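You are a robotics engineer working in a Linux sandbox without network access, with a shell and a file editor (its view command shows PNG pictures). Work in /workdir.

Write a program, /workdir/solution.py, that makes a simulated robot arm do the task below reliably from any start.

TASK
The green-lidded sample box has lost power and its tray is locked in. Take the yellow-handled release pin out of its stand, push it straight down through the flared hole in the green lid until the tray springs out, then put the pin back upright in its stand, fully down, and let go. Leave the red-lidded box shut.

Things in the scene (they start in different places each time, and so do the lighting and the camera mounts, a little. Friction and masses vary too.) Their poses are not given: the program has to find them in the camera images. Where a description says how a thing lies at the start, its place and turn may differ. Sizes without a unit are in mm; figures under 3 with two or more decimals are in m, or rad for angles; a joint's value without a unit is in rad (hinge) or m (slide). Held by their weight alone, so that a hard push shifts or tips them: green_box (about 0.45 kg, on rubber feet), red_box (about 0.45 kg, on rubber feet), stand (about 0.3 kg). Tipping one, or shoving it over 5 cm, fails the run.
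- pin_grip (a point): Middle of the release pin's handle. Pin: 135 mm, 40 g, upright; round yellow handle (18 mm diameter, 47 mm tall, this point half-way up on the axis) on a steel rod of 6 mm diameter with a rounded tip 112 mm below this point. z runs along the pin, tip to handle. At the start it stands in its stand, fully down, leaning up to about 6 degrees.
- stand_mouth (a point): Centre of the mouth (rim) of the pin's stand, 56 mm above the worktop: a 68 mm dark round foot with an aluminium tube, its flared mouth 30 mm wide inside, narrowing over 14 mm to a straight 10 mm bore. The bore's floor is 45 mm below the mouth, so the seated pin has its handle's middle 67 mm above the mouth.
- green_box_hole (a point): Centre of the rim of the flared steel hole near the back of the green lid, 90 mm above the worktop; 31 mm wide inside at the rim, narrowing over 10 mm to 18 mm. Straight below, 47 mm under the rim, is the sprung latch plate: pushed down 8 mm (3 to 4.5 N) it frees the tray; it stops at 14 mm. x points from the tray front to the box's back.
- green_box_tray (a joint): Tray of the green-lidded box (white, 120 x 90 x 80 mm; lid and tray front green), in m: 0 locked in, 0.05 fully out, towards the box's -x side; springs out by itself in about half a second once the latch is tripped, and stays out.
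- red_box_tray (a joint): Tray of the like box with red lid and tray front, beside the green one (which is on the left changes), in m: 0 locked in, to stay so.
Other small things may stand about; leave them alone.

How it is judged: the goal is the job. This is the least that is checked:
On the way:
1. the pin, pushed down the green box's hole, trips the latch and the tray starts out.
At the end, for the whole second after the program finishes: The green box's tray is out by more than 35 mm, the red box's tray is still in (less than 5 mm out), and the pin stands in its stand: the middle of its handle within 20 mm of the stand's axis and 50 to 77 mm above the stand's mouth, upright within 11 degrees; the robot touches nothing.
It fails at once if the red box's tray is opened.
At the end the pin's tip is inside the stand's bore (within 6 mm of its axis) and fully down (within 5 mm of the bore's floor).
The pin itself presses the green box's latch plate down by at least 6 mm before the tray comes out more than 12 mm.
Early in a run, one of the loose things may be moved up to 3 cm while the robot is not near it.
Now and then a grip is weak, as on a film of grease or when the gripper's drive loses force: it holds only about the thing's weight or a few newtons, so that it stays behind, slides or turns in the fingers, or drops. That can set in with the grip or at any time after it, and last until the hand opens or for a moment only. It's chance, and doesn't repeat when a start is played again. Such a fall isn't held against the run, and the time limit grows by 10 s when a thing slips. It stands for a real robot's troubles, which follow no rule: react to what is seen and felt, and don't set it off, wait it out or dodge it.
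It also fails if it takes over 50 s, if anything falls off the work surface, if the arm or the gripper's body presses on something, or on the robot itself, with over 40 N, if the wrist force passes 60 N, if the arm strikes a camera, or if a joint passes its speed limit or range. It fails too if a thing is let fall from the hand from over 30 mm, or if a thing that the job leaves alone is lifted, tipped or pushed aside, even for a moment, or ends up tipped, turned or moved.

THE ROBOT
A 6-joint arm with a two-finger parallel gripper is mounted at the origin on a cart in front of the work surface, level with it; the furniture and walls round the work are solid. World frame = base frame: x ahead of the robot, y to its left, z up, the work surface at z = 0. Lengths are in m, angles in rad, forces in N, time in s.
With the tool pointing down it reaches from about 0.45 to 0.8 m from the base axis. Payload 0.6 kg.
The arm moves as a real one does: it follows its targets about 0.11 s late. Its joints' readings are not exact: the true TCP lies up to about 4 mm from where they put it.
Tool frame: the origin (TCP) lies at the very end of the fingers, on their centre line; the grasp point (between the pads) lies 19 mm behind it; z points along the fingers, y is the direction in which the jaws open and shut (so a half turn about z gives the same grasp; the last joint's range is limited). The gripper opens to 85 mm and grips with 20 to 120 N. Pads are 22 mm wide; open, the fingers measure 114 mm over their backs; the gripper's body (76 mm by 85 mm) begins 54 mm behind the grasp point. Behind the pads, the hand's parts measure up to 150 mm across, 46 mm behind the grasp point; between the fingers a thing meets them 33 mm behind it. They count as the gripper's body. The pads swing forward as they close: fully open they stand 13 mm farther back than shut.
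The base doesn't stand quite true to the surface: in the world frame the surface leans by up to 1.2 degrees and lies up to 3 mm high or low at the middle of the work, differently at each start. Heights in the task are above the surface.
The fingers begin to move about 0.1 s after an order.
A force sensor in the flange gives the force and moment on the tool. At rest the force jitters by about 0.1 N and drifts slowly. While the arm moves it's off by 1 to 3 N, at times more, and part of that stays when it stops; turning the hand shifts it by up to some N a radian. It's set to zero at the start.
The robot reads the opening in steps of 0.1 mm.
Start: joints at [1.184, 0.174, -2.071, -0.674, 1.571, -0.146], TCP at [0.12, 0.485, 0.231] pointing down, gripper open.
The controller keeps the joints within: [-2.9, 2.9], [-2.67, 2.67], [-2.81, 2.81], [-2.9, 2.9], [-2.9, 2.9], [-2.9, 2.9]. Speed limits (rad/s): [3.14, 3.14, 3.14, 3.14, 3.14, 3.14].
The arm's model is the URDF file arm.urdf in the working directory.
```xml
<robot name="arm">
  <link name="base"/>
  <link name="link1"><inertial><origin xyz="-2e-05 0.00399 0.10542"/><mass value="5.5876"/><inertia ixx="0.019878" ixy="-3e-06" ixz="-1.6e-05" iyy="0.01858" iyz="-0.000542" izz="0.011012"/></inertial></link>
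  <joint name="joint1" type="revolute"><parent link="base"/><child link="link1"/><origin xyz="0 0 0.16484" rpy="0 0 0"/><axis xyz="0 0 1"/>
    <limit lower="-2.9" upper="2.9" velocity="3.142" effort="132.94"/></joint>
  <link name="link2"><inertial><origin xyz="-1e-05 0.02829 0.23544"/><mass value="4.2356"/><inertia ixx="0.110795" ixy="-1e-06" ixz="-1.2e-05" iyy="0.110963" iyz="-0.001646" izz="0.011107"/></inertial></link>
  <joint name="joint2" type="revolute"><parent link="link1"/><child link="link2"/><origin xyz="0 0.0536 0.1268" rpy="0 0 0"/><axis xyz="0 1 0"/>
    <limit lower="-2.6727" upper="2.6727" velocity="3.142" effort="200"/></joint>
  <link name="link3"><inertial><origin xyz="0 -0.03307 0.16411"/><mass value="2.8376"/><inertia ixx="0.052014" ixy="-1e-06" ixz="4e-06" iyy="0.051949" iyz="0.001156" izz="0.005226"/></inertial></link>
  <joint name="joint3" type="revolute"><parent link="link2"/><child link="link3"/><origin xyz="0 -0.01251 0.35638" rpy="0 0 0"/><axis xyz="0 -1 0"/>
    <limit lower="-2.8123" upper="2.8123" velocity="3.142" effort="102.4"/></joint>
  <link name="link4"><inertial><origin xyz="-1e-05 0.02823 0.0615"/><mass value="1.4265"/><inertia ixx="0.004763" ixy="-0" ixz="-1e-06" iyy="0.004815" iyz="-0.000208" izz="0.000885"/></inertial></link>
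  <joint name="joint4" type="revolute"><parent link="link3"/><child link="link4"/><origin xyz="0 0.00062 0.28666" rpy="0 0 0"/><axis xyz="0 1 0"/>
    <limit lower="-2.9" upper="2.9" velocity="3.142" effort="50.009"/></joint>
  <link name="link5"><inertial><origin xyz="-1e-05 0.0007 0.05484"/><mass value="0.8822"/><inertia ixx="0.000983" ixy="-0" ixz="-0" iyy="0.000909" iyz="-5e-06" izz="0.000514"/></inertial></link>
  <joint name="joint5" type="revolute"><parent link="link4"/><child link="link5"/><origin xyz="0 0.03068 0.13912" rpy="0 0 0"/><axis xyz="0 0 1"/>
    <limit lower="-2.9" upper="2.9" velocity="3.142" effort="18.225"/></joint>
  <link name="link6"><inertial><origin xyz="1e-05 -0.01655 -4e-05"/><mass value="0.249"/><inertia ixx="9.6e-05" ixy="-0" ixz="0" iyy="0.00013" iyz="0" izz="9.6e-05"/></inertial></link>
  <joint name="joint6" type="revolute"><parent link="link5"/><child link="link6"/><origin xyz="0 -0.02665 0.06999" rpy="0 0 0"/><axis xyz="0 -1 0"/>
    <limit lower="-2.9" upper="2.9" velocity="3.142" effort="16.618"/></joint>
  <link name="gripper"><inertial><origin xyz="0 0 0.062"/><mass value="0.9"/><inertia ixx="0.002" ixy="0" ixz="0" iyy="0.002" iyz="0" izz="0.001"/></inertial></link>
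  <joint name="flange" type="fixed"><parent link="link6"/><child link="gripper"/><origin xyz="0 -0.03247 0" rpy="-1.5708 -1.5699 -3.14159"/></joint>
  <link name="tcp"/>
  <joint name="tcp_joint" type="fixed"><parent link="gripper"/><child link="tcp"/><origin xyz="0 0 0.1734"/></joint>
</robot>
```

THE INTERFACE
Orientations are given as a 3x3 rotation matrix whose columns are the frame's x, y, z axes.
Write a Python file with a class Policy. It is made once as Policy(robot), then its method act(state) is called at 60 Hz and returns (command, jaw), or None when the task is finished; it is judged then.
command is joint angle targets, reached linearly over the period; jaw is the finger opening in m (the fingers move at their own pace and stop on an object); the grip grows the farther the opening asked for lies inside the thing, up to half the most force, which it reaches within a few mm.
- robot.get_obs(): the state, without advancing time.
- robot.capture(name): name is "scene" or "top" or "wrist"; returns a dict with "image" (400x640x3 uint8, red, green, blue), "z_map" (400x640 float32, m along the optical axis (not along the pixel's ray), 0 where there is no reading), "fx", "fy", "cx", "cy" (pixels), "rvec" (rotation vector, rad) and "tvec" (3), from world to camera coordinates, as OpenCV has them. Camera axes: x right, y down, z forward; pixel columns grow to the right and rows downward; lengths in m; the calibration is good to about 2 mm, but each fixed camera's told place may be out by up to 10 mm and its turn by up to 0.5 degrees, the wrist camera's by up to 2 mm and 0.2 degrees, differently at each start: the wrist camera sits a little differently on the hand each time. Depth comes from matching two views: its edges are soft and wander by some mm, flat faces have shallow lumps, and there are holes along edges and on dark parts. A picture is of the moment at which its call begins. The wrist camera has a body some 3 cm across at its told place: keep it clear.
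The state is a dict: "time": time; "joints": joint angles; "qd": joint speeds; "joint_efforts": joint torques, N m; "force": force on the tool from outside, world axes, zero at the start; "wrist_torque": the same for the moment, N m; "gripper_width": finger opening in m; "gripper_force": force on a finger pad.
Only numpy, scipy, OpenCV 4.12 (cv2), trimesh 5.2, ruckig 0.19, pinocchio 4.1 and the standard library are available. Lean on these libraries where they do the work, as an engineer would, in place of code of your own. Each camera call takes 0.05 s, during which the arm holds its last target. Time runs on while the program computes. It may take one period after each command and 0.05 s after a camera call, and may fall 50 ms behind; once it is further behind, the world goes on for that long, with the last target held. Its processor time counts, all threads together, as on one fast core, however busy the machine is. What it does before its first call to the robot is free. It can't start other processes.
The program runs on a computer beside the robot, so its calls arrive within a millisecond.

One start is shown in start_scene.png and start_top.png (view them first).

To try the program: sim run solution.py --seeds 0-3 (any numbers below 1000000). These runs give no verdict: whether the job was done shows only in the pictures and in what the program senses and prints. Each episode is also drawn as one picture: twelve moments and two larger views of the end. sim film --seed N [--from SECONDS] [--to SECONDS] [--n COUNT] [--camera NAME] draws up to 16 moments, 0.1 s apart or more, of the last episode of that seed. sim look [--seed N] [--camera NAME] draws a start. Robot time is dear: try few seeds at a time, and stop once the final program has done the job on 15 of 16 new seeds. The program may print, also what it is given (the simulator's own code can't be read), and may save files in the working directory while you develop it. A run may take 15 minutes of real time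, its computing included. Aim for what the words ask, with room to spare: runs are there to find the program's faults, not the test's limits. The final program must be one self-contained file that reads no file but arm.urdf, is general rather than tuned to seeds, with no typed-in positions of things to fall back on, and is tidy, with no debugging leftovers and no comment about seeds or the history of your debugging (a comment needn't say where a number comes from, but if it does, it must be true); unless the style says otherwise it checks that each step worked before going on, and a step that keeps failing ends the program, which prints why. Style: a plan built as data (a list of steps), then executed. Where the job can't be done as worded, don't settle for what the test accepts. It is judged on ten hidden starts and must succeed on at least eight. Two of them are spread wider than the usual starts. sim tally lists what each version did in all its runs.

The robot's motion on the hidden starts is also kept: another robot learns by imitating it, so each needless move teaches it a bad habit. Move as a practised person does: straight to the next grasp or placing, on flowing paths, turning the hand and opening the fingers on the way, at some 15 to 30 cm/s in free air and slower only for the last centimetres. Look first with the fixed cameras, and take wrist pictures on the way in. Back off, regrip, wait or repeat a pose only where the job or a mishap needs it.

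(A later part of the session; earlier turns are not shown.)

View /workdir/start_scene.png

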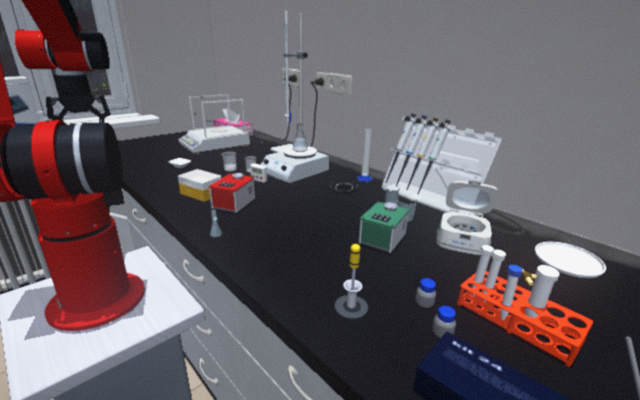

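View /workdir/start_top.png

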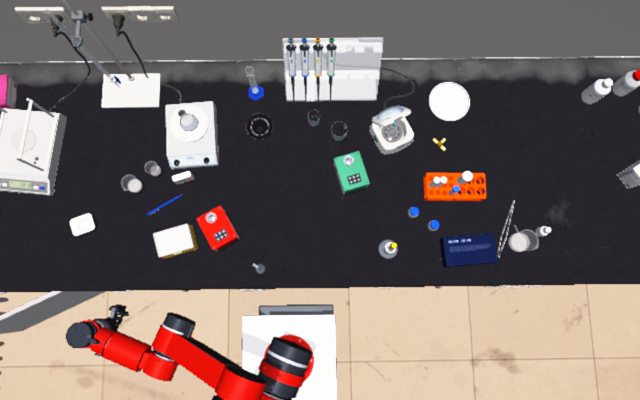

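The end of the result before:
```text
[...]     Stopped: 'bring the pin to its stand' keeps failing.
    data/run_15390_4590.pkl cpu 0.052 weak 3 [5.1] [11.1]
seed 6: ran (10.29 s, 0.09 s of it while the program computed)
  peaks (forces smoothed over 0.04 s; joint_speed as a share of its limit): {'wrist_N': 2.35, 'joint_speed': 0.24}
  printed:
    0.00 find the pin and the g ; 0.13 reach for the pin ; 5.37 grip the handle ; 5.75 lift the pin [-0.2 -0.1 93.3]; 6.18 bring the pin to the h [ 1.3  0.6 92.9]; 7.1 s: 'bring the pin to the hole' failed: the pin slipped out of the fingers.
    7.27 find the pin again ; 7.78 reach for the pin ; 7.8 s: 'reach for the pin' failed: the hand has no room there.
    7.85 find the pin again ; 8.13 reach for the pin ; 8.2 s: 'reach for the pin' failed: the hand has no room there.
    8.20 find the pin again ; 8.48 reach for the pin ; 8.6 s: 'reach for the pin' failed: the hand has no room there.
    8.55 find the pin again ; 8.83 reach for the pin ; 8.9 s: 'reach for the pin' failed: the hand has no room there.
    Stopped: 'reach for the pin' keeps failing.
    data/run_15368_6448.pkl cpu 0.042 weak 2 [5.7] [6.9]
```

```bash
cd /workdir; python dev/pv.py data/run_15342_3761.pkl 9 99; cp pics/w.png pics/w1.png;python dev/pv.py data/run_15368_6448.pkl 7 7.8; cp pics/w.png pics/w2.png; python dev/pv.py data/run_15390_4590.pkl 6 99; ls -t pics | head
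```

View /workdir/pics/w.png

View /workdir/pics/w1.png

View /workdir/pics/w2.png

View /workdir/pics/plot.png

```text
w.png
plot.png
w2.png
w1.png
film_24_6.png
film_24_4.png
film_22_10.png
film_21_9.png
ends.png
film_20_8.png
```

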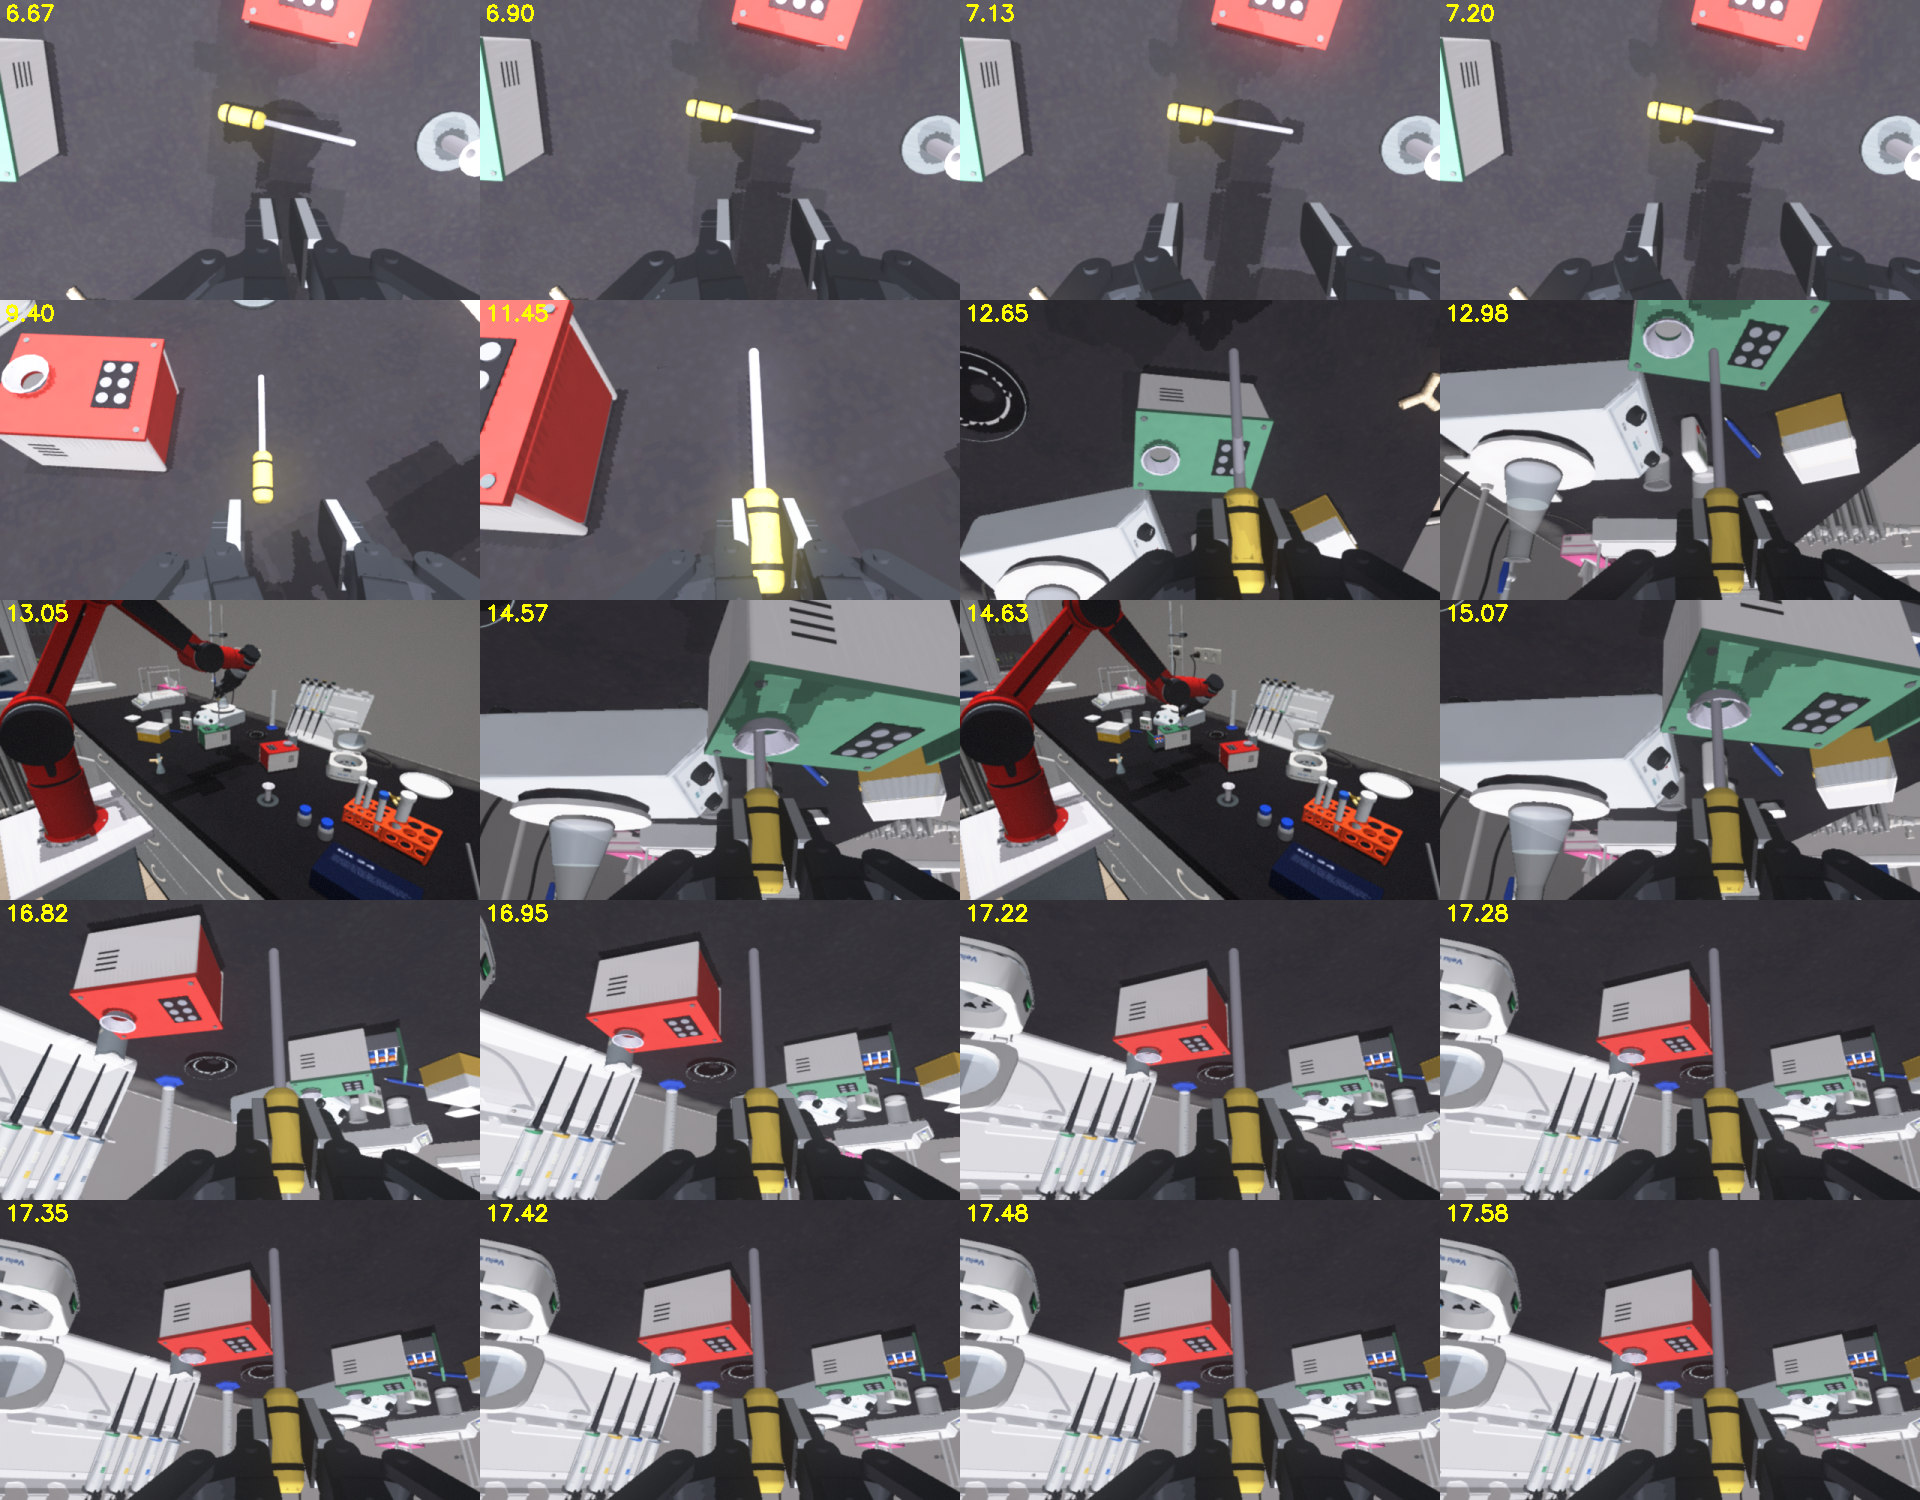

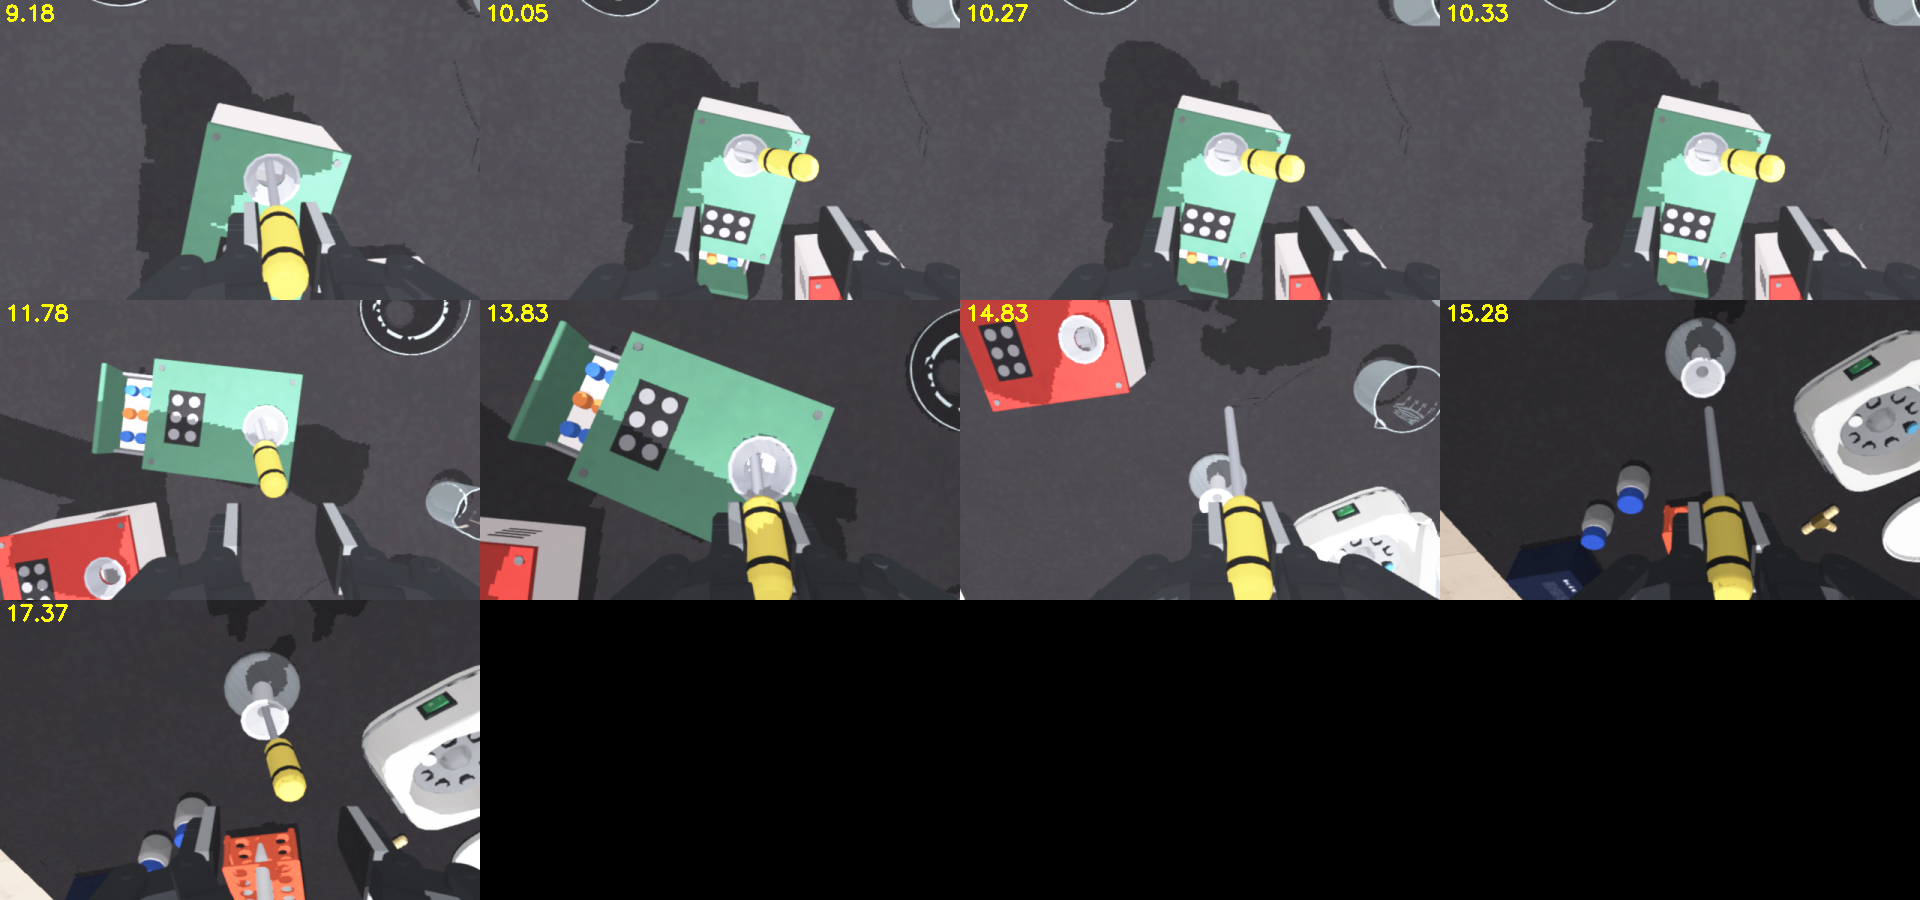

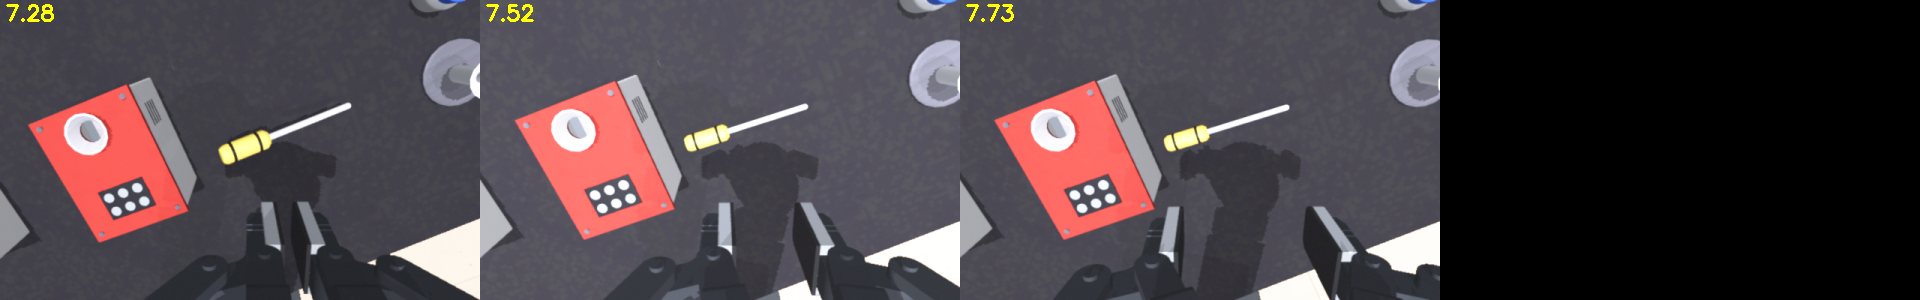

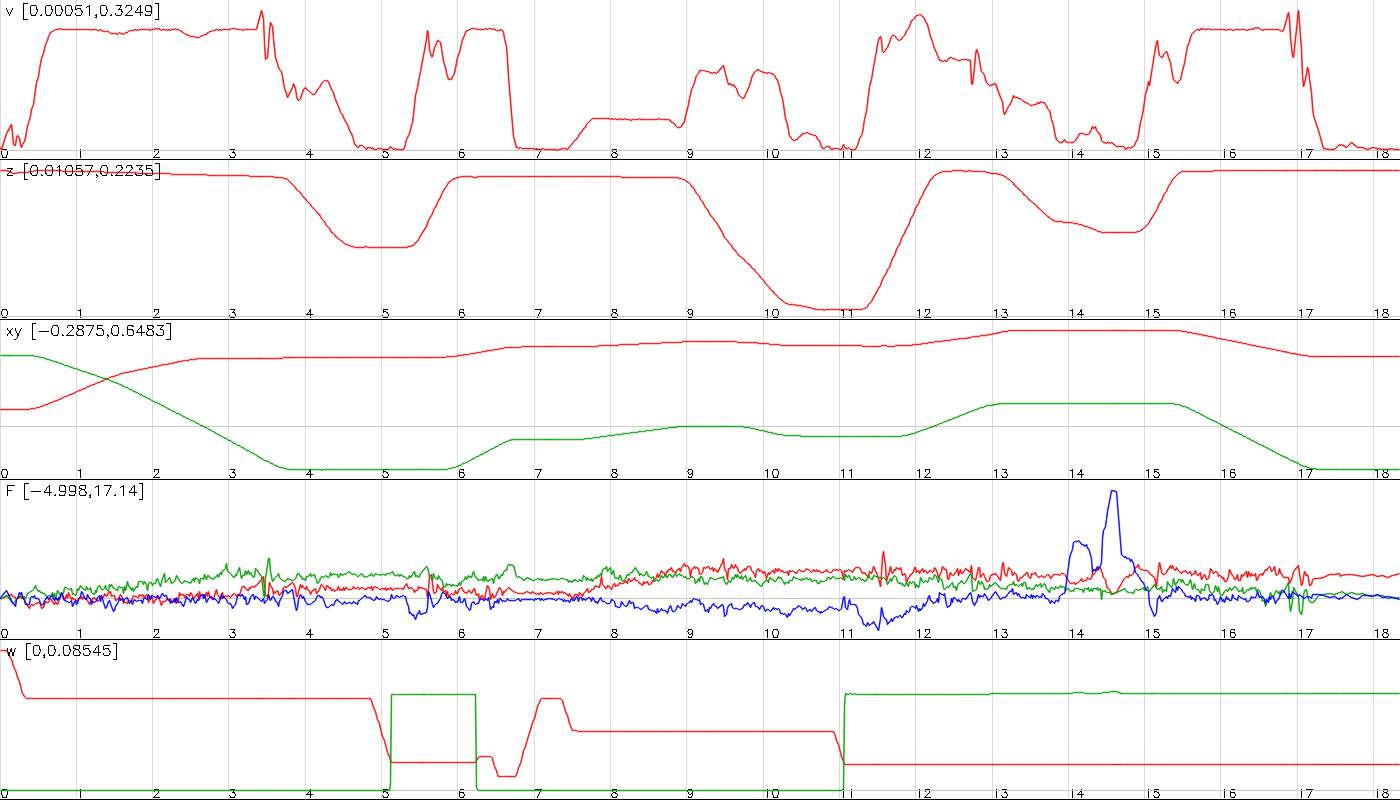

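```bash
cd /workdir; python - <<'E'
s=open('solution.py').read()
def cut(a,b,new):
    global s
    i=s.index(a);j=s.index(b,i);s=s[:i]+new+s[j:]
def rep(a,b):
    global s
    assert a in s,a
    s=s.replace(a,b)
cut("def grasp_pose","class Arm:",'''def is_crosswise(held):
    """Whether the pin lies too far across the fingers for the hand to set it upright in an opening."""
    return -held.axis[2] < np.cos(np.radians(63))


def grasp_pose(pin, yaw, slant):
    """A standing pin is taken along its axis, at `yaw`. Any other is taken with the tool slanted by
    `slant` towards its tip, so that the hand can set it upright afterwards."""
    if is_standing(pin):
        return holding_pose(Pin(PAD_CENTRE, -UP), pin.tip, pin.axis, yaw)
    sin, cos = np.sin(slant), np.cos(slant)
    x, z = sin * UP + cos * level(yaw), sin * level(yaw) - cos * UP
    contact = PAD_CENTRE
    if pin.axis[2] < 0.4:
        # On a flat support the pads' lowest corners take the handle, stopping just short of the support.
        dip = 0.7 * HANDLE_RADIUS
        from_edge = dip / 2 / max(abs(sin), dip / 2 / PAD_HALF_WIDTH)
        contact = np.array([np.sign(sin) * (from_edge - PAD_HALF_WIDTH), 0, (from_edge * abs(sin) - dip) / cos])
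    rotation = np.c_[x, np.cross(z, x), z]
    return pose_of(pin.grip - 0.003 * pin.axis - rotation @ contact, rotation, yaw)


''')
rep('''    return np.arctan2(p[1], p[0])
''','''    return np.arctan2(p[1], p[0])


def level(angle):
    return np.array([np.cos(angle), np.sin(angle), 0.0])


def nearest_angle(angle, near):
    return near + (angle - near + np.pi) % (2 * np.pi) - np.pi
''')
rep("yaw_near + (yaw - yaw_near + np.pi) % (2 * np.pi) - np.pi]","nearest_angle(yaw, yaw_near)]")
rep("""    level = frame_of(np.r_[np.zeros(5), yaw]).rotation
    rotation = turn_between(level @ held.axis, axis).as_matrix() @ level""","""    down = frame_of(np.r_[np.zeros(5), yaw]).rotation
    rotation = turn_between(down @ held.axis, axis).as_matrix() @ down""")
rep("np.outer([1, -1], [np.cos(angle), np.sin(angle), 0])","(level(angle), -level(angle))")
rep("np.sin(joints[4]) > 0.4 and joints[2] < -0.3","np.sin(joints[4]) > 0.4 and -2.6 < joints[2] < -0.3")
rep('''def find_green_box(top)''','''@dataclass
class Opening:
    """A funnel that takes the pin: the centre of its rim, how deep the tip goes, and how to find it."""
    rim: np.ndarray
    depth: float
    find: Callable
    measured: bool = False

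    def measure(self, view, guess, reach):
        rim = self.find(view, guess, reach)
        if rim is not None:
            self.rim, self.measured = rim, True
        return rim is not None


def find_green_box(top)''')
cut("def ramp_time","# -------------------------------------------------------------------------------------- doing",'''def ramp_time(speed):
    """How long a stroke takes to reach `speed`, or to stop from it."""
    acceleration = min(ACCELERATION, np.sqrt(speed * JERK))
    return speed / acceleration + acceleration / JERK


''')
cut("class Policy:","@dataclass\nclass Step",'''class Policy:
    """Executes PLAN. Steps and their helpers are generators that yield once per control period."""

    def __init__(self, robot):
        self.robot, self.arm = robot, Arm()
        self.state = self.motion = self.joints = None
        self.jaw, self.lead, self.commanded_until = JAW_OPEN, 0.0, 0.0
        self.forces = deque(maxlen=4)
        self.first_views, self.obstacles = {}, None
        self.surroundings = None  # worktop points and other points round a fallen pin
        self.up, self.mouth, self.hole, self.box_back = UP, None, None, None
        self.pin = None           # the free pin in the world frame, while its place is known
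        self.pin_seen = False     # whether the wrist camera has measured the free pin from close by
        self.held = None          # the pin in the tool frame, while it is in the fingers
        self.tray_out = self.pin_in_box = self.finished = False
        self.program = self.execute()

    def act(self, state):
        if self.motion is None:
            self.state, self.joints = state, np.array(state["joints"])
            tool = self.arm.tool(self.joints)
            self.motion = Motion(pose_of(tool.translation, tool.rotation, azimuth(tool.translation)))
        self.take_in(state)
        self.forces.append(state["force"])
        if next(self.program, "ended") == "ended":
            return None
        ahead, self.lead = PERIOD + self.lead, 0.0
        joints = self.arm.solve(self.motion.pose(ahead), self.joints)
        if joints is None:
            print("Stopped: the path leaves the arm's range.")
            return None
        allowed = JOINT_SPEED * np.clip(self.state["time"] + ahead - self.commanded_until, PERIOD, CAPTURE_TIME)
        self.commanded_until = self.state["time"] + ahead
        self.joints = self.joints + np.clip(joints - self.joints, -allowed, allowed)
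        return self.joints, self.jaw

    def take_in(self, state):
        self.motion.advance(min(state["time"] - self.state["time"], CAPTURE_TIME))
        self.state = state

    def execute(self):
        names = [step.name for step in PLAN]
        setbacks, index = Counter(), 0
        while index < len(PLAN) and not self.finished:
            step, resume = PLAN[index], None
            try:
                if step.needed(self):
                    yield from step.action(self)
                    resume = step.then
            except StepFailed as reason:
                print(f"{self.state['time']:.1f} s: '{step.name}' failed: {reason}.")
                self.motion.brake()
                while self.motion.time_left() > 0:
                    yield
                if self.held is None and self.obstacles is not None:
                    self.pin, resume = None, RECOVERY_STEP
                else:
                    resume = step.retry_from or step.name
            setbacks[step.name] += resume is not None
            if setbacks[step.name] >= MAX_SETBACKS:
                print(f"Stopped: '{step.name}' keeps failing.")
                return
            index = names.index(resume) if resume else index + 1
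        print(f"Done after {self.state['time']:.1f} s: the tray is out and the pin is in its stand.")

    # Waiting, feeling and looking.

    def tick(self):
        yield
        if self.held is not None and self.state["gripper_width"] < JAW_EMPTY:
            self.held = None
            raise StepFailed("the pin slipped out of the fingers")

    def wait(self, seconds):
        end = self.state["time"] + seconds
        while self.state["time"] < end:
            yield from self.tick()

    def until_left(self, seconds):
        """Carry on until the strokes under way have only this long to run."""
        while self.motion.time_left() > seconds:
            yield from self.tick()

    def force(self):
        return np.mean(self.forces, axis=0)

    def feel_along(self, legs, baseline, limit):
        """Run through (pose, speed) legs without stopping. If the force departs from `baseline` by
        more than `limit`, stop there and return True."""
        legs, end = list(legs), None
        while end is None or self.state["time"] < end:
            if legs and self.motion.time_left() <= ramp_time(legs[0][1]):
                self.motion.go(*legs.pop(0))
            elif end is None and self.motion.time_left() == 0:
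                end = self.state["time"] + ARM_LAG
            yield from self.tick()
            if norm(self.force() - baseline) > limit:
                here = self.arm.tool(self.state["joints"]).translation
                self.motion = Motion(np.r_[here, self.motion.pose()[3:]])
                return True
        return False

    def look(self, camera="wrist"):
        """Take a picture on the move. The target stands still meanwhile, so it is first set ahead
        by half that time."""
        self.lead = CAPTURE_TIME / 2
        yield from self.tick()
        view = View(self.robot.capture(camera), self.arm.tool(self.state["joints"]))
        self.take_in(self.robot.get_obs())
        return view

    def measure_held(self, view):
        """Update the pin's pose in the fingers; returns how far its handle has slid."""
        pin = find_pin(view, self.held.moved(view.tool).grip, 0.06)
        held = None if pin is None else pin.moved(view.tool.inverse())
        if held is None or abs(held.axis[1]) > 0.1:  # the pads keep a held pin square to the jaws' travel
            return 0.0
        slid, self.held = norm(held.grip - self.held.grip), held
        return slid

    def measure_free(self, view, near, reach):
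        """Update the free pin and, if it is at the stand, the stand; returns whether it was seen."""
        pin = find_pin(view, near, reach)
        if pin is None:
            return False
        self.pin = pin
        if is_standing(pin) and norm((pin.tip - self.mouth.rim)[:2]) < 0.07 and self.mouth.measure(view, pin.tip, 0.02):
            self.up = fit_bench(view, pin.tip)[1]
            if self.pin_is_seated():
                self.pin = Pin(pin.grip, unit(pin.grip - self.mouth.rim + BORE_DEPTH * self.up))
        return True

    def pin_is_seated(self):
        offset = self.pin.tip - (self.mouth.rim - BORE_DEPTH * self.up)
        return norm(offset[:2]) < 0.008 and abs(offset[2]) < 0.005 and self.pin.axis[2] > np.cos(0.21)

    # Choosing where to go.

    def clearance(self, pose, jaw, obstacles):
        """The least gap between the robot at `pose` and the worktop or the obstacles (a k-d tree)."""
        joints = self.arm.posture(pose)
        if joints is None:
            return -np.inf
        spheres = self.arm.spheres(joints, jaw)
        gaps = obstacles.query(spheres[:, :3])[0] - spheres[:, 3]
        return min(gaps.min(), np.min(spheres[12:, 2] - spheres[12:, 3]) - 0.01)

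    def first_clear(self, options, obstacles):
        """Of (pose, jaw, ...) options in order of liking, the first with room, else the roomiest."""
        gaps = []
        for option in options:
            gaps.append((self.clearance(*option[:2], obstacles), option))
            if gaps[-1][0] > 0.004:
                return option
        gap, option = max(gaps, key=lambda pair: pair[0])
        if gap < -0.008:
            raise StepFailed("the hand has no room there")
        return option

    def obstacles_beside(self, point, radius):
        return self.obstacles[norm(self.obstacles[:, :2] - point[:2], axis=1) > radius]

    def yaws_at(self, point):
        """Yaws to try at a place, beginning with the one that needs the least turn of the wrist."""
        present = self.motion.goal[5] - azimuth(self.motion.goal)
        turns = [present] + sorted(np.radians(np.arange(-160, 161, 20)), key=lambda turn: abs(turn - present))
        return [azimuth(point) + turn for turn in turns]

    def choose_grasp(self, view):
        """The jaw opening, yaw and slant with which to take the free pin."""
        pin = self.pin
        if is_standing(pin):
            options = ((grasp_pose(pin, yaw, 0.0), JAW_OPEN, yaw, 0.0) for yaw in self.yaws_at(pin.grip))
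            return self.first_clear(options, cKDTree(self.obstacles_beside(pin.grip, 0.06)))[1:]
        base, up = fit_bench(view, pin.grip)
        points = view.points(stride=3)
        along, across = pin.cylindrical(points)
        on_pin = (norm(across, axis=1) < HANDLE_RADIUS + 0.005) & (along < 0.035) & (along > -0.125)
        on_hand = (points - view.tool.translation) @ view.tool.rotation[:, 2] < 0.04
        height = (points - base) @ up
        things = points[(height > 0.008) & ~on_pin & ~on_hand]
        self.surroundings = points[abs(height) < 0.003], things
        in_the_way = things[(things - pin.grip) @ up > -0.003]
        bearing = azimuth(pin.grip)
        heading = nearest_angle(azimuth(-pin.axis), bearing)
        options = ((grasp_pose(pin, yaw, slant), jaw, yaw, slant)
                   for yaw in heading - np.sign(heading - bearing) * np.array([0.0, 0.2, 0.35])
                   for slant in np.radians(SLANTS) for jaw in (JAW_NARROW, JAW_NARROW - 0.008))
        return self.first_clear(options, cKDTree(np.vstack([in_the_way, self.obstacles_beside(pin.grip, 0.10)])))[1:]

    def choose_free_spot(self):
        """The nearest pose that lays the held pin where a slanted hand can take it."""
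        bench, things = self.surroundings
        bench_plan, things_plan = cKDTree(bench[:, :2]), cKDTree(np.vstack([things, self.obstacles])[:, :2])
        obstacles = cKDTree(np.vstack([things, self.obstacles]))
        spots = thinned(bench, 300)
        for spot in spots[np.argsort(norm(spots[:, :2] - self.motion.goal[:2], axis=1))]:
            for yaw in self.yaws_at(spot)[:10:3]:
                pin = Pin(spot + (HANDLE_RADIUS + 0.002) * UP, unit(0.05 * UP - level(yaw)))
                line = np.linspace(pin.tip, pin.grip + 0.04 * pin.axis, 8)[:, :2]
                if things_plan.query(line)[0].min() < 0.04 or bench_plan.query(line)[0].max() > 0.015:
                    continue
                laying = holding_pose(self.held, pin.tip, pin.axis, yaw)
                regrasp = grasp_pose(pin, yaw, np.radians(SLANTS[0]))
                if all(self.clearance(pose, JAW_NARROW, obstacles) > 0.01 for pose in (regrasp, laying)):
                    return laying
        raise StepFailed("there is no free spot to lay the pin")

    def clear_height(self, start, end):
        """A height that passes over everything between two places, stray depth readings aside."""
        line = np.linspace(start[:2], end[:2], 20)
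        under = np.sort(self.obstacles[cKDTree(line).query(self.obstacles[:, :2])[0] < 0.05, 2])
        return max([HOLE_HEIGHT, *under[-10:-9]]) + CARRY_GAP

    # Movements that several steps share.

    def travel(self, goal):
        """Set off for `goal`: straight, or in a curve round the base where the line passes too near it."""
        start = self.motion.goal
        distances = norm(np.linspace(start[:2], goal[:2], 11), axis=1)
        if distances.min() < min(INNER_REACH, distances[0], distances[-1]) - 0.02:
            for share in (1 / 3, 2 / 3):
                via = start + share * (goal - start)
                via[:2] = (INNER_REACH + 0.04) * level(azimuth(start) + share * (azimuth(goal) - azimuth(start)))[:2]
                self.motion.go(via, TRAVEL_SPEED)
                yield from self.until_left(ramp_time(TRAVEL_SPEED))
        self.motion.go(goal, TRAVEL_SPEED)

    def rise_to(self, height):
        if height > self.motion.goal[2]:
            self.motion.go(shifted(self.motion.goal, (height - self.motion.goal[2]) * UP), TRAVEL_SPEED)

    def bring_tip_to(self, opening):
        """Carry the pin, upright, to just over the opening, measuring both on the way in."""
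        def over(gap, yaw):
            return holding_pose(self.held, opening.rim + gap * self.up, self.up, yaw)

        options = ((over(-opening.depth, yaw), JAW_NARROW, yaw) for yaw in self.yaws_at(opening.rim))
        yaw = self.first_clear(options, cKDTree(self.obstacles_beside(opening.rim, 0.06)))[2]
        tip_height = self.clear_height(self.motion.goal, opening.rim)
        carry_gap = tip_height - opening.rim[2]
        self.rise_to(over(carry_gap, yaw)[2])
        while self.held.moved(frame_of(self.motion.pose())).tip[2] < tip_height - 0.04 and self.motion.time_left() > 0:
            yield from self.tick()
        yield from self.travel(over(carry_gap, yaw))
        yield from self.until_left(0.5)
        view = yield from self.look()
        self.measure_held(view)
        opening.measure(view, opening.rim, 0.06)
        self.motion.go(over(carry_gap, yaw), NEAR_SPEED)
        yield from self.until_left(0.35)
        self.motion.go(over(ENTRY_GAP, yaw), NEAR_SPEED)
        for left in (0.37, 0.1, 0.0, 0.0):
            yield from self.until_left(left)
            view = yield from self.look()
            self.measure_held(view)
            seen = opening.measure(view, opening.rim, 0.06)
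            correction = norm((over(ENTRY_GAP, yaw) - self.motion.goal)[:3])
            self.motion.go(over(ENTRY_GAP, yaw), NEAR_SPEED)
            # A slanted hand may not have the opening in view; the earlier measurement then stands.
            if correction < 0.005 and (seen or (opening.measured and left == 0)):
                return
        raise StepFailed("the pin's tip cannot be lined up with the opening")

    def back_out(self, opening):
        """Lift the pin's tip clear of the opening it is in."""
        tip = self.held.moved(frame_of(self.motion.goal)).tip
        self.motion.go(shifted(self.motion.goal, (opening.rim[2] + CARRY_GAP - tip[2]) * self.up), NEAR_SPEED)
        yield from self.until_left(0.1)

    def open_and_retreat(self, jaw=JAW_OPEN):
        self.held, self.pin, self.jaw = None, None, jaw
        end = self.state["time"] + 1.0
        while self.state["gripper_width"] < 0.75 * jaw and self.state["time"] < end:
            yield from self.tick()
        self.motion.go(backed_off(self.motion.goal, APPROACH_GAP + 0.01), NEAR_SPEED)
        yield from self.until_left(0.1)

    # The steps.

    def survey(self):
        for camera in ("top", "scene"):
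            self.first_views[camera] = yield from self.look(camera)
        top, scene = self.first_views.values()
        rim, self.box_back = find_green_box(top)
        self.pin = find_standing_pin(top, scene)
        self.hole = Opening(rim, PLATE_DEPTH + PLATE_STOP, find_hole)
        self.mouth = Opening(np.r_[self.pin.grip[:2], MOUTH_HEIGHT], BORE_DEPTH, find_mouth)
        base, up = fit_bench(top, rim)
        points = top.points(stride=2)
        points[:, 2] = (points - base) @ up
        points = points[(points[:, 2] > 0.02) & (norm(points[:, :2], axis=1) < OUTER_REACH + 0.2)]
        off_arm = cKDTree(self.arm.skeleton(self.joints)[:, :2]).query(points[:, :2])[0] > 0.15
        off_pin = norm(points[:, :2] - self.pin.grip[:2], axis=1) > 0.035
        self.obstacles = points[off_arm & off_pin]

    def find_lost_pin(self):
        """Look for the pin under the hand, then with the fixed cameras, until it lies still."""
        self.pin_in_box = False
        self.rise_to(LOOK_HEIGHT)
        yield from self.until_left(0.0)
        self.jaw, last = JAW_OPEN, None
        for attempt in range(12):
            view = yield from self.look()
            seen = self.measure_free(view, view.tool.translation, 0.5)
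            place = self.pin.grip if seen else None
            for camera, before in self.first_views.items():
                if place is None:
                    place = new_yellow((yield from self.look(camera)), before)
            if place is not None and last is not None and norm(place - last) < (0.003 if seen else 0.012):
                self.pin = self.pin if seen else Pin(place, UP)
                self.pin_seen = seen and norm((place - view.tool.translation)[:2]) < 0.14
                self.finished = self.tray_out and seen and self.pin_is_seated()
                return
            if place is None and attempt == 2:
                # The arm itself may hide the pin: look again, straight down, from higher up.
                self.motion.go(np.r_[self.motion.goal[:2], LOOK_HEIGHT + 0.12, 0, 0, self.motion.goal[5]], TRAVEL_SPEED)
                yield from self.until_left(0.0)
            last = place
            yield from self.wait(0.15)
        raise StepFailed("the pin is nowhere to be seen at rest")

    def reach_for_pin(self):
        if not self.pin_seen:
            hover = np.r_[self.pin.grip[:2], LOOK_HEIGHT + 0.02, 0, 0, azimuth(self.pin.grip)]
            if self.arm.posture(hover) is None:
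                raise StepFailed("the pin is out of reach")
            yield from self.travel(hover)
        for left in (0.5, 0.2, 0.0):
            yield from self.until_left(left)
            view = yield from self.look()
            if self.measure_free(view, self.pin.grip, 0.09):
                break
        else:
            raise StepFailed("the wrist camera does not show the pin")
        self.jaw, yaw, slant = self.choose_grasp(view)
        gap, last_speed = (APPROACH_GAP, ENTRY_SPEED) if is_standing(self.pin) else (LYING_APPROACH_GAP, TOUCH_SPEED)
        approach = backed_off(grasp_pose(self.pin, yaw, slant), gap)
        self.motion.go(np.r_[approach[:2], max(approach[2], self.motion.goal[2]), approach[3:]], TRAVEL_SPEED)
        yield from self.until_left(0.35)
        self.motion.go(approach, NEAR_SPEED)
        for left in (0.37, 0.1, 0.0, 0.0):
            yield from self.until_left(left)
            before = self.pin
            if self.measure_free((yield from self.look()), before.grip, 0.05):
                grasp = grasp_pose(self.pin, yaw, slant)
                self.motion.go(backed_off(grasp, gap), NEAR_SPEED)
                if norm(self.pin.grip - before.grip) < 0.005:
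                    break
        else:
            raise StepFailed("the fingers cannot be lined up with the pin")
        legs = [(backed_off(grasp, 0.012), NEAR_SPEED), (grasp, last_speed)]
        if (yield from self.feel_along(legs, self.force(), STOP_FORCE)):
            if norm((self.motion.goal - grasp)[:3]) > 0.008:
                self.motion.go(backed_off(self.motion.goal, gap), NEAR_SPEED)
                yield from self.until_left(0.0)
                raise StepFailed("the hand bumped into something")
            self.motion.go(shifted(self.motion.goal, 0.002 * UP), TOUCH_SPEED)

    def grip_pin(self):
        opened, self.jaw = self.jaw, JAW_GRIP
        end = self.state["time"] + 0.7
        while self.state["gripper_force"] < FIRM_GRIP and self.state["time"] < end:
            yield from self.tick()
        if abs(self.state["gripper_width"] - 2 * HANDLE_RADIUS) > 0.004 or self.state["gripper_force"] < FIRM_GRIP:
            yield from self.open_and_retreat(opened)
            raise StepFailed("the fingers have no firm hold on the handle")
        self.held, self.pin = self.pin.moved(self.arm.tool(self.state["joints"]).inverse()), None

    def lift_pin(self):
        """Lift the pin, and see that it comes along. If it slides while an opening still guides its
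        tip, set it down again for a new grip."""
        start = self.motion.goal
        pin = self.held.moved(frame_of(start))
        way = pin.axis if pin.axis[2] > 0.65 else UP
        self.motion.go(shifted(start, way * max(HOLE_HEIGHT + CARRY_GAP - pin.tip[2], 0.05) / way[2]), TRAVEL_SPEED)
        while self.motion.pose()[2] < start[2] + 0.035 and self.motion.time_left() > 0:
            yield from self.tick()
        baseline = self.force()
        slid = self.measure_held((yield from self.look()))
        self.pin_in_box = False
        if is_standing(pin) and slid > SLIP_LIMIT:
            self.motion.brake()
            yield from self.feel_along([(shifted(start, slid * way), ENTRY_SPEED)], baseline, BUMP_FORCE)
            yield from self.open_and_retreat()
            raise StepFailed(f"the pin slid {1000 * slid:.0f} mm in the fingers")

    def lay_pin_clear(self):
        laying = self.choose_free_spot()
        yield from self.until_left(0.2)
        yield from self.travel(np.r_[laying[:2], self.motion.goal[2], laying[3:]])
        yield from self.until_left(0.1)
        legs = [(shifted(laying, 0.012 * UP), NEAR_SPEED), (laying, TOUCH_SPEED)]
        yield from self.feel_along(legs, self.force(), BUMP_FORCE)
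        if self.motion.goal[2] - laying[2] > 0.015:
            self.rise_to(HOLE_HEIGHT + CARRY_GAP)
            yield from self.until_left(0.0)
            raise StepFailed("the pin met something above the worktop")
        yield from self.open_and_retreat(JAW_NARROW)

    def bring_to_hole(self):
        yield from self.bring_tip_to(self.hole)

    def press_latch(self):
        """Push the latch plate down until its stop is felt, and see the tray come out."""
        entry, baseline = self.motion.goal, self.force()

        def down(depth):
            return shifted(entry, -(ENTRY_GAP + PLATE_DEPTH + depth) * self.up)

        self.motion.go(down(-0.002), ENTRY_SPEED)
        before = yield from self.look("scene")
        yield from self.feel_along([(down(PLATE_STOP + PUSH_RESERVE), TOUCH_SPEED)], baseline, STOP_FORCE)
        view = yield from self.look()
        self.measure_held(view)
        pressed = (self.hole.rim - self.held.moved(view.tool).tip) @ self.up - PLATE_DEPTH
        for _ in range(5):
            share = tray_share(before, (yield from self.look("scene")), self.hole.rim, self.box_back)
            self.tray_out = pressed > PLATE_STOP - 0.003 if share is None else share > 0.4
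            if self.tray_out:
                self.pin_in_box = True
                return
            yield from self.wait(0.08)
        yield from self.back_out(self.hole)
        raise StepFailed("the tray did not come out")

    def bring_to_stand(self):
        yield from self.bring_tip_to(self.mouth)

    def seat_pin(self):
        seat = shifted(self.motion.goal, -(ENTRY_GAP + BORE_DEPTH) * self.up)
        legs = [(shifted(seat, 0.006 * self.up), ENTRY_SPEED), (seat, TOUCH_SPEED)]
        yield from self.feel_along(legs, self.force(), BUMP_FORCE)
        if self.motion.goal[2] - seat[2] > 0.015:
            yield from self.back_out(self.mouth)
            raise StepFailed("the pin caught on the stand's mouth")

    def let_go(self):
        handle = self.held.moved(frame_of(self.motion.goal)).grip
        yield from self.open_and_retreat()
        seen = self.measure_free((yield from self.look()), handle, 0.06)
        yield from self.until_left(0.0)
        if not (seen and self.pin_is_seated()):
            raise StepFailed("the pin does not stand fully down in its stand")


''')
cut('    """A step that fails with','RECOVERY_STEP =','''    """A step that fails with the pin in hand is taken up again at `retry_from` (by default, itself);
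    one that fails with the hand empty leads to RECOVERY_STEP. `then` names the step that follows a
    success, if that is not the next one."""
    name: str
    action: Callable
    needed: Callable = lambda policy: True
    retry_from: str | None = None
    then: str | None = None


''')
rep('''    Step("bring the pin to the hole"''','''    Step("lay the pin where it can be taken better", Policy.lay_pin_clear,
         needed=lambda policy: is_crosswise(policy.held), then=RECOVERY_STEP),
    Step("bring the pin to the hole"''')
rep("HOVER_GAP, APPROACH_GAP, ENTRY_GAP, CARRY_GAP = 0.110, 0.065, 0.012, 0.030","""APPROACH_GAP, LYING_APPROACH_GAP, ENTRY_GAP, CARRY_GAP = 0.065, 0.110, 0.012, 0.030
LOOK_HEIGHT = 0.19
SLANTS = (42, 35, 50, 30, 12, 0, -20)  # degrees from the vertical for taking a lying pin, best first""")
rep("MAX_FAILURES","MAX_SETBACKS")
open('solution.py','w').write(s)
E
mv data/run_* old/; dev/f.sh fc 4,6 "('bring the pin to the hole',.55,.2)"; dev/f.sh fd 8,11 "('bring the pin to its stand',.6,.2)"
```

```text
seed 4: ran (40.15 s, 0.05 s of it while the program computed)
  peaks (forces smoothed over 0.04 s; joint_speed as a share of its limit): {'wrist_N': 42.1, 'joint_speed': 0.48}
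  printed:
    0.00 find the pin and the g ; 0.13 reach for the pin ; 4.83 grip the handle ; 5.22 lift the pin [-0.3 -0.7 93.5]; 5.65 bring the pin to the h [-6.6  3.2 93.1]; 6.6 s: 'bring the pin to the hole' failed: the pin slipped out of the fingers.
    6.73 find the pin again ; 7.93 reach for the pin ; 10.87 grip the handle ; 11.12 lift the pin [105.7  -1.4  20.6]; 11.55 lay the pin where it c [107.8  -0.7  19.3]; 15.35 find the pin again ; 16.50 reach for the pin ; 18.65 grip the handle ; 18.90 lift the pin [110.7   0.5  -6.8]; 19.33 lay the pin where it c [110.6  -2.2  23.7]; 22.97 find the pin again ; 24.12 reach for the pin ; 26.32 grip the handle ; 26.57 lift the pin [107.4  -3.1  -3.7]; 27.00 lay the pin where it c [107.7  -1.7  23.8]; 30.95 find the pin again ; 32.10 reach for the pin ; 34.30 grip the handle ; 34.55 lift the pin [ 1.103e+02  1.000e-01 -6.700e+00]; 34.98 lay the pin where it c [109.7  -2.1  23.1]; Stopped: 'lay the pin where it can be taken better' keeps failing.
    data/run_15660_4690.pkl cpu 0.056 weak 23 [5.2] [38.1]
seed 6: ran (39.6 s, 0.1 s of it while the program computed)
  peaks (forces smoothed over 0.04 s; joint_speed as a share of its limit): {'wrist_N': 10.26, 'joint_speed': 0.45}
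  printed:
    0.00 find the pin and the g ; 0.13 reach for the pin ; 5.33 grip the handle ; 5.72 lift the pin [-0.2 -0.2 93.4]; 6.15 bring the pin to the h [ 1.4  0.7 93.2]; 7.1 s: 'bring the pin to the hole' failed: the pin slipped out of the fingers.
    7.23 find the pin again ; 7.75 reach for the pin ; 10.85 grip the handle ; 11.10 lift the pin [104.1  -1.1 -40.2]; 11.53 lay the pin where it c [104.1  -1.1 -40.2]; 14.70 find the pin again ; 15.87 reach for the pin ; 18.18 grip the handle ; 18.43 lift the pin [108.9   1.3  -5.7]; 18.87 lay the pin where it c [106.7  10.1  21.5]; 22.60 find the pin again ; 23.75 reach for the pin ; 25.67 grip the handle ; 25.92 lift the pin [107.1   0.9  17.9]; 26.35 lay the pin where it c [107.1  -0.5  17.4]; 30.32 find the pin again ; 31.47 reach for the pin ; 33.53 grip the handle ; 33.78 lift the pin [106.    0.7  20.2]; 34.22 lay the pin where it c [107.3  -0.   18.8]; Stopped: 'lay the pin where it can be taken better' keeps failing.
    data/run_15656_6521.pkl cpu 0.05 weak 10 [5.7] [37.4]
seed 8: ran (16.0 s, 0.07 s of it while the program computed)
  peaks (forces smoothed over 0.04 s; joint_speed as a share of its limit): {'wrist_N': 20.05, 'joint_speed': 0.6}
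  printed:
    0.00 find the pin and the g ; 0.13 reach for the pin ; 5.37 grip the handle ; 5.75 lift the pin [-0.3  0.  93.4]; 6.18 bring the pin to the h [-0.2  0.  93.3]; 8.82 press the latch [-0.9 -0.  93.2];    tray 0.8297872340425532
    10.40 draw the pin out of th [-0.8  0.1 93.1]; 10.83 bring the pin to its s [-0.6 -0.6 93.1]; 11.8 s: 'bring the pin to its stand' failed: the pin slipped out of the fingers.
    11.95 find the pin again ; 13.10 reach for the pin ; 13.2 s: 'reach for the pin' failed: the hand has no room there.
    13.17 find the pin again ; 13.45 reach for the pin ; Stopped: the path leaves the arm's range.
    data/run_15705_6347.pkl cpu 0.052 weak 2 [5.7] [11.6]
seed 11: ran (27.05 s, 0.68 s of it while the program computed)
  peaks (forces smoothed over 0.04 s; joint_speed as a share of its limit): {'wrist_N': 19.56, 'joint_speed': 0.51}
  printed:
    0.00 find the pin and the g ; 0.13 reach for the pin ; 5.12 grip the handle ; 5.50 lift the pin [-0.3 -0.2 93.4]; 5.93 bring the pin to the h [-0.5  1.9 90.9]; 8.00 press the latch [-1.6  0.9 90.9];    tray 1.0
    9.60 draw the pin out of th [-2.7  0.7 91.2]; 10.03 bring the pin to its s [-0.9  1.6 90.9]; 11.0 s: 'bring the pin to its stand' failed: the pin slipped out of the fingers.
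    11.17 find the pin again ; 11.67 reach for the pin ; 11.7 s: 'reach for the pin' failed: the hand has no room there.
    11.73 find the pin again ; 12.03 reach for the pin ; 15.22 grip the handle ; 15.47 lift the pin [ 98.  -38.3 -37.8]; 15.90 bring the pin to its s [-97.1  11.8  56.2]; 17.95 seat the pin [-97.1  11.8  56.2]; 18.98 let go [-97.1  11.8  56.2]; 20.1 s: 'let go' failed: the pin does not stand fully down in its stand.
    20.05 find the pin again ; 20.88 reach for the pin ; 24.27 grip the handle ; 24.52 lift the pin [104.   -0.9 -40.5]; 24.95 lay the pin where it c [-105.1   11.3   42.1]; 24.9 s: 'lay the pin where it can be taken better' failed: there is no free spot to lay the pin.
    25.23 lay the pin where it c [-105.1   11.3   42.1]; 25.2 s: 'lay the pin where it can be taken better' failed: there is no free spot to lay the pin.
    25.23 lay the pin where it c [-105.1   11.3   42.1]; 25.2 s: 'lay the pin where it can be taken better' failed: there is no free spot to lay the pin.
    25.23 lay the pin where it c [-105.1   11.3   42.1]; 25.2 s: 'lay the pin where it can be taken better' failed: there is no free spot to lay the pin.
    Stopped: 'lay the pin where it can be taken better' keeps failing.
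    data/run_15725_3619.pkl cpu 0.472 weak 6 [5.5] [24.5]
```

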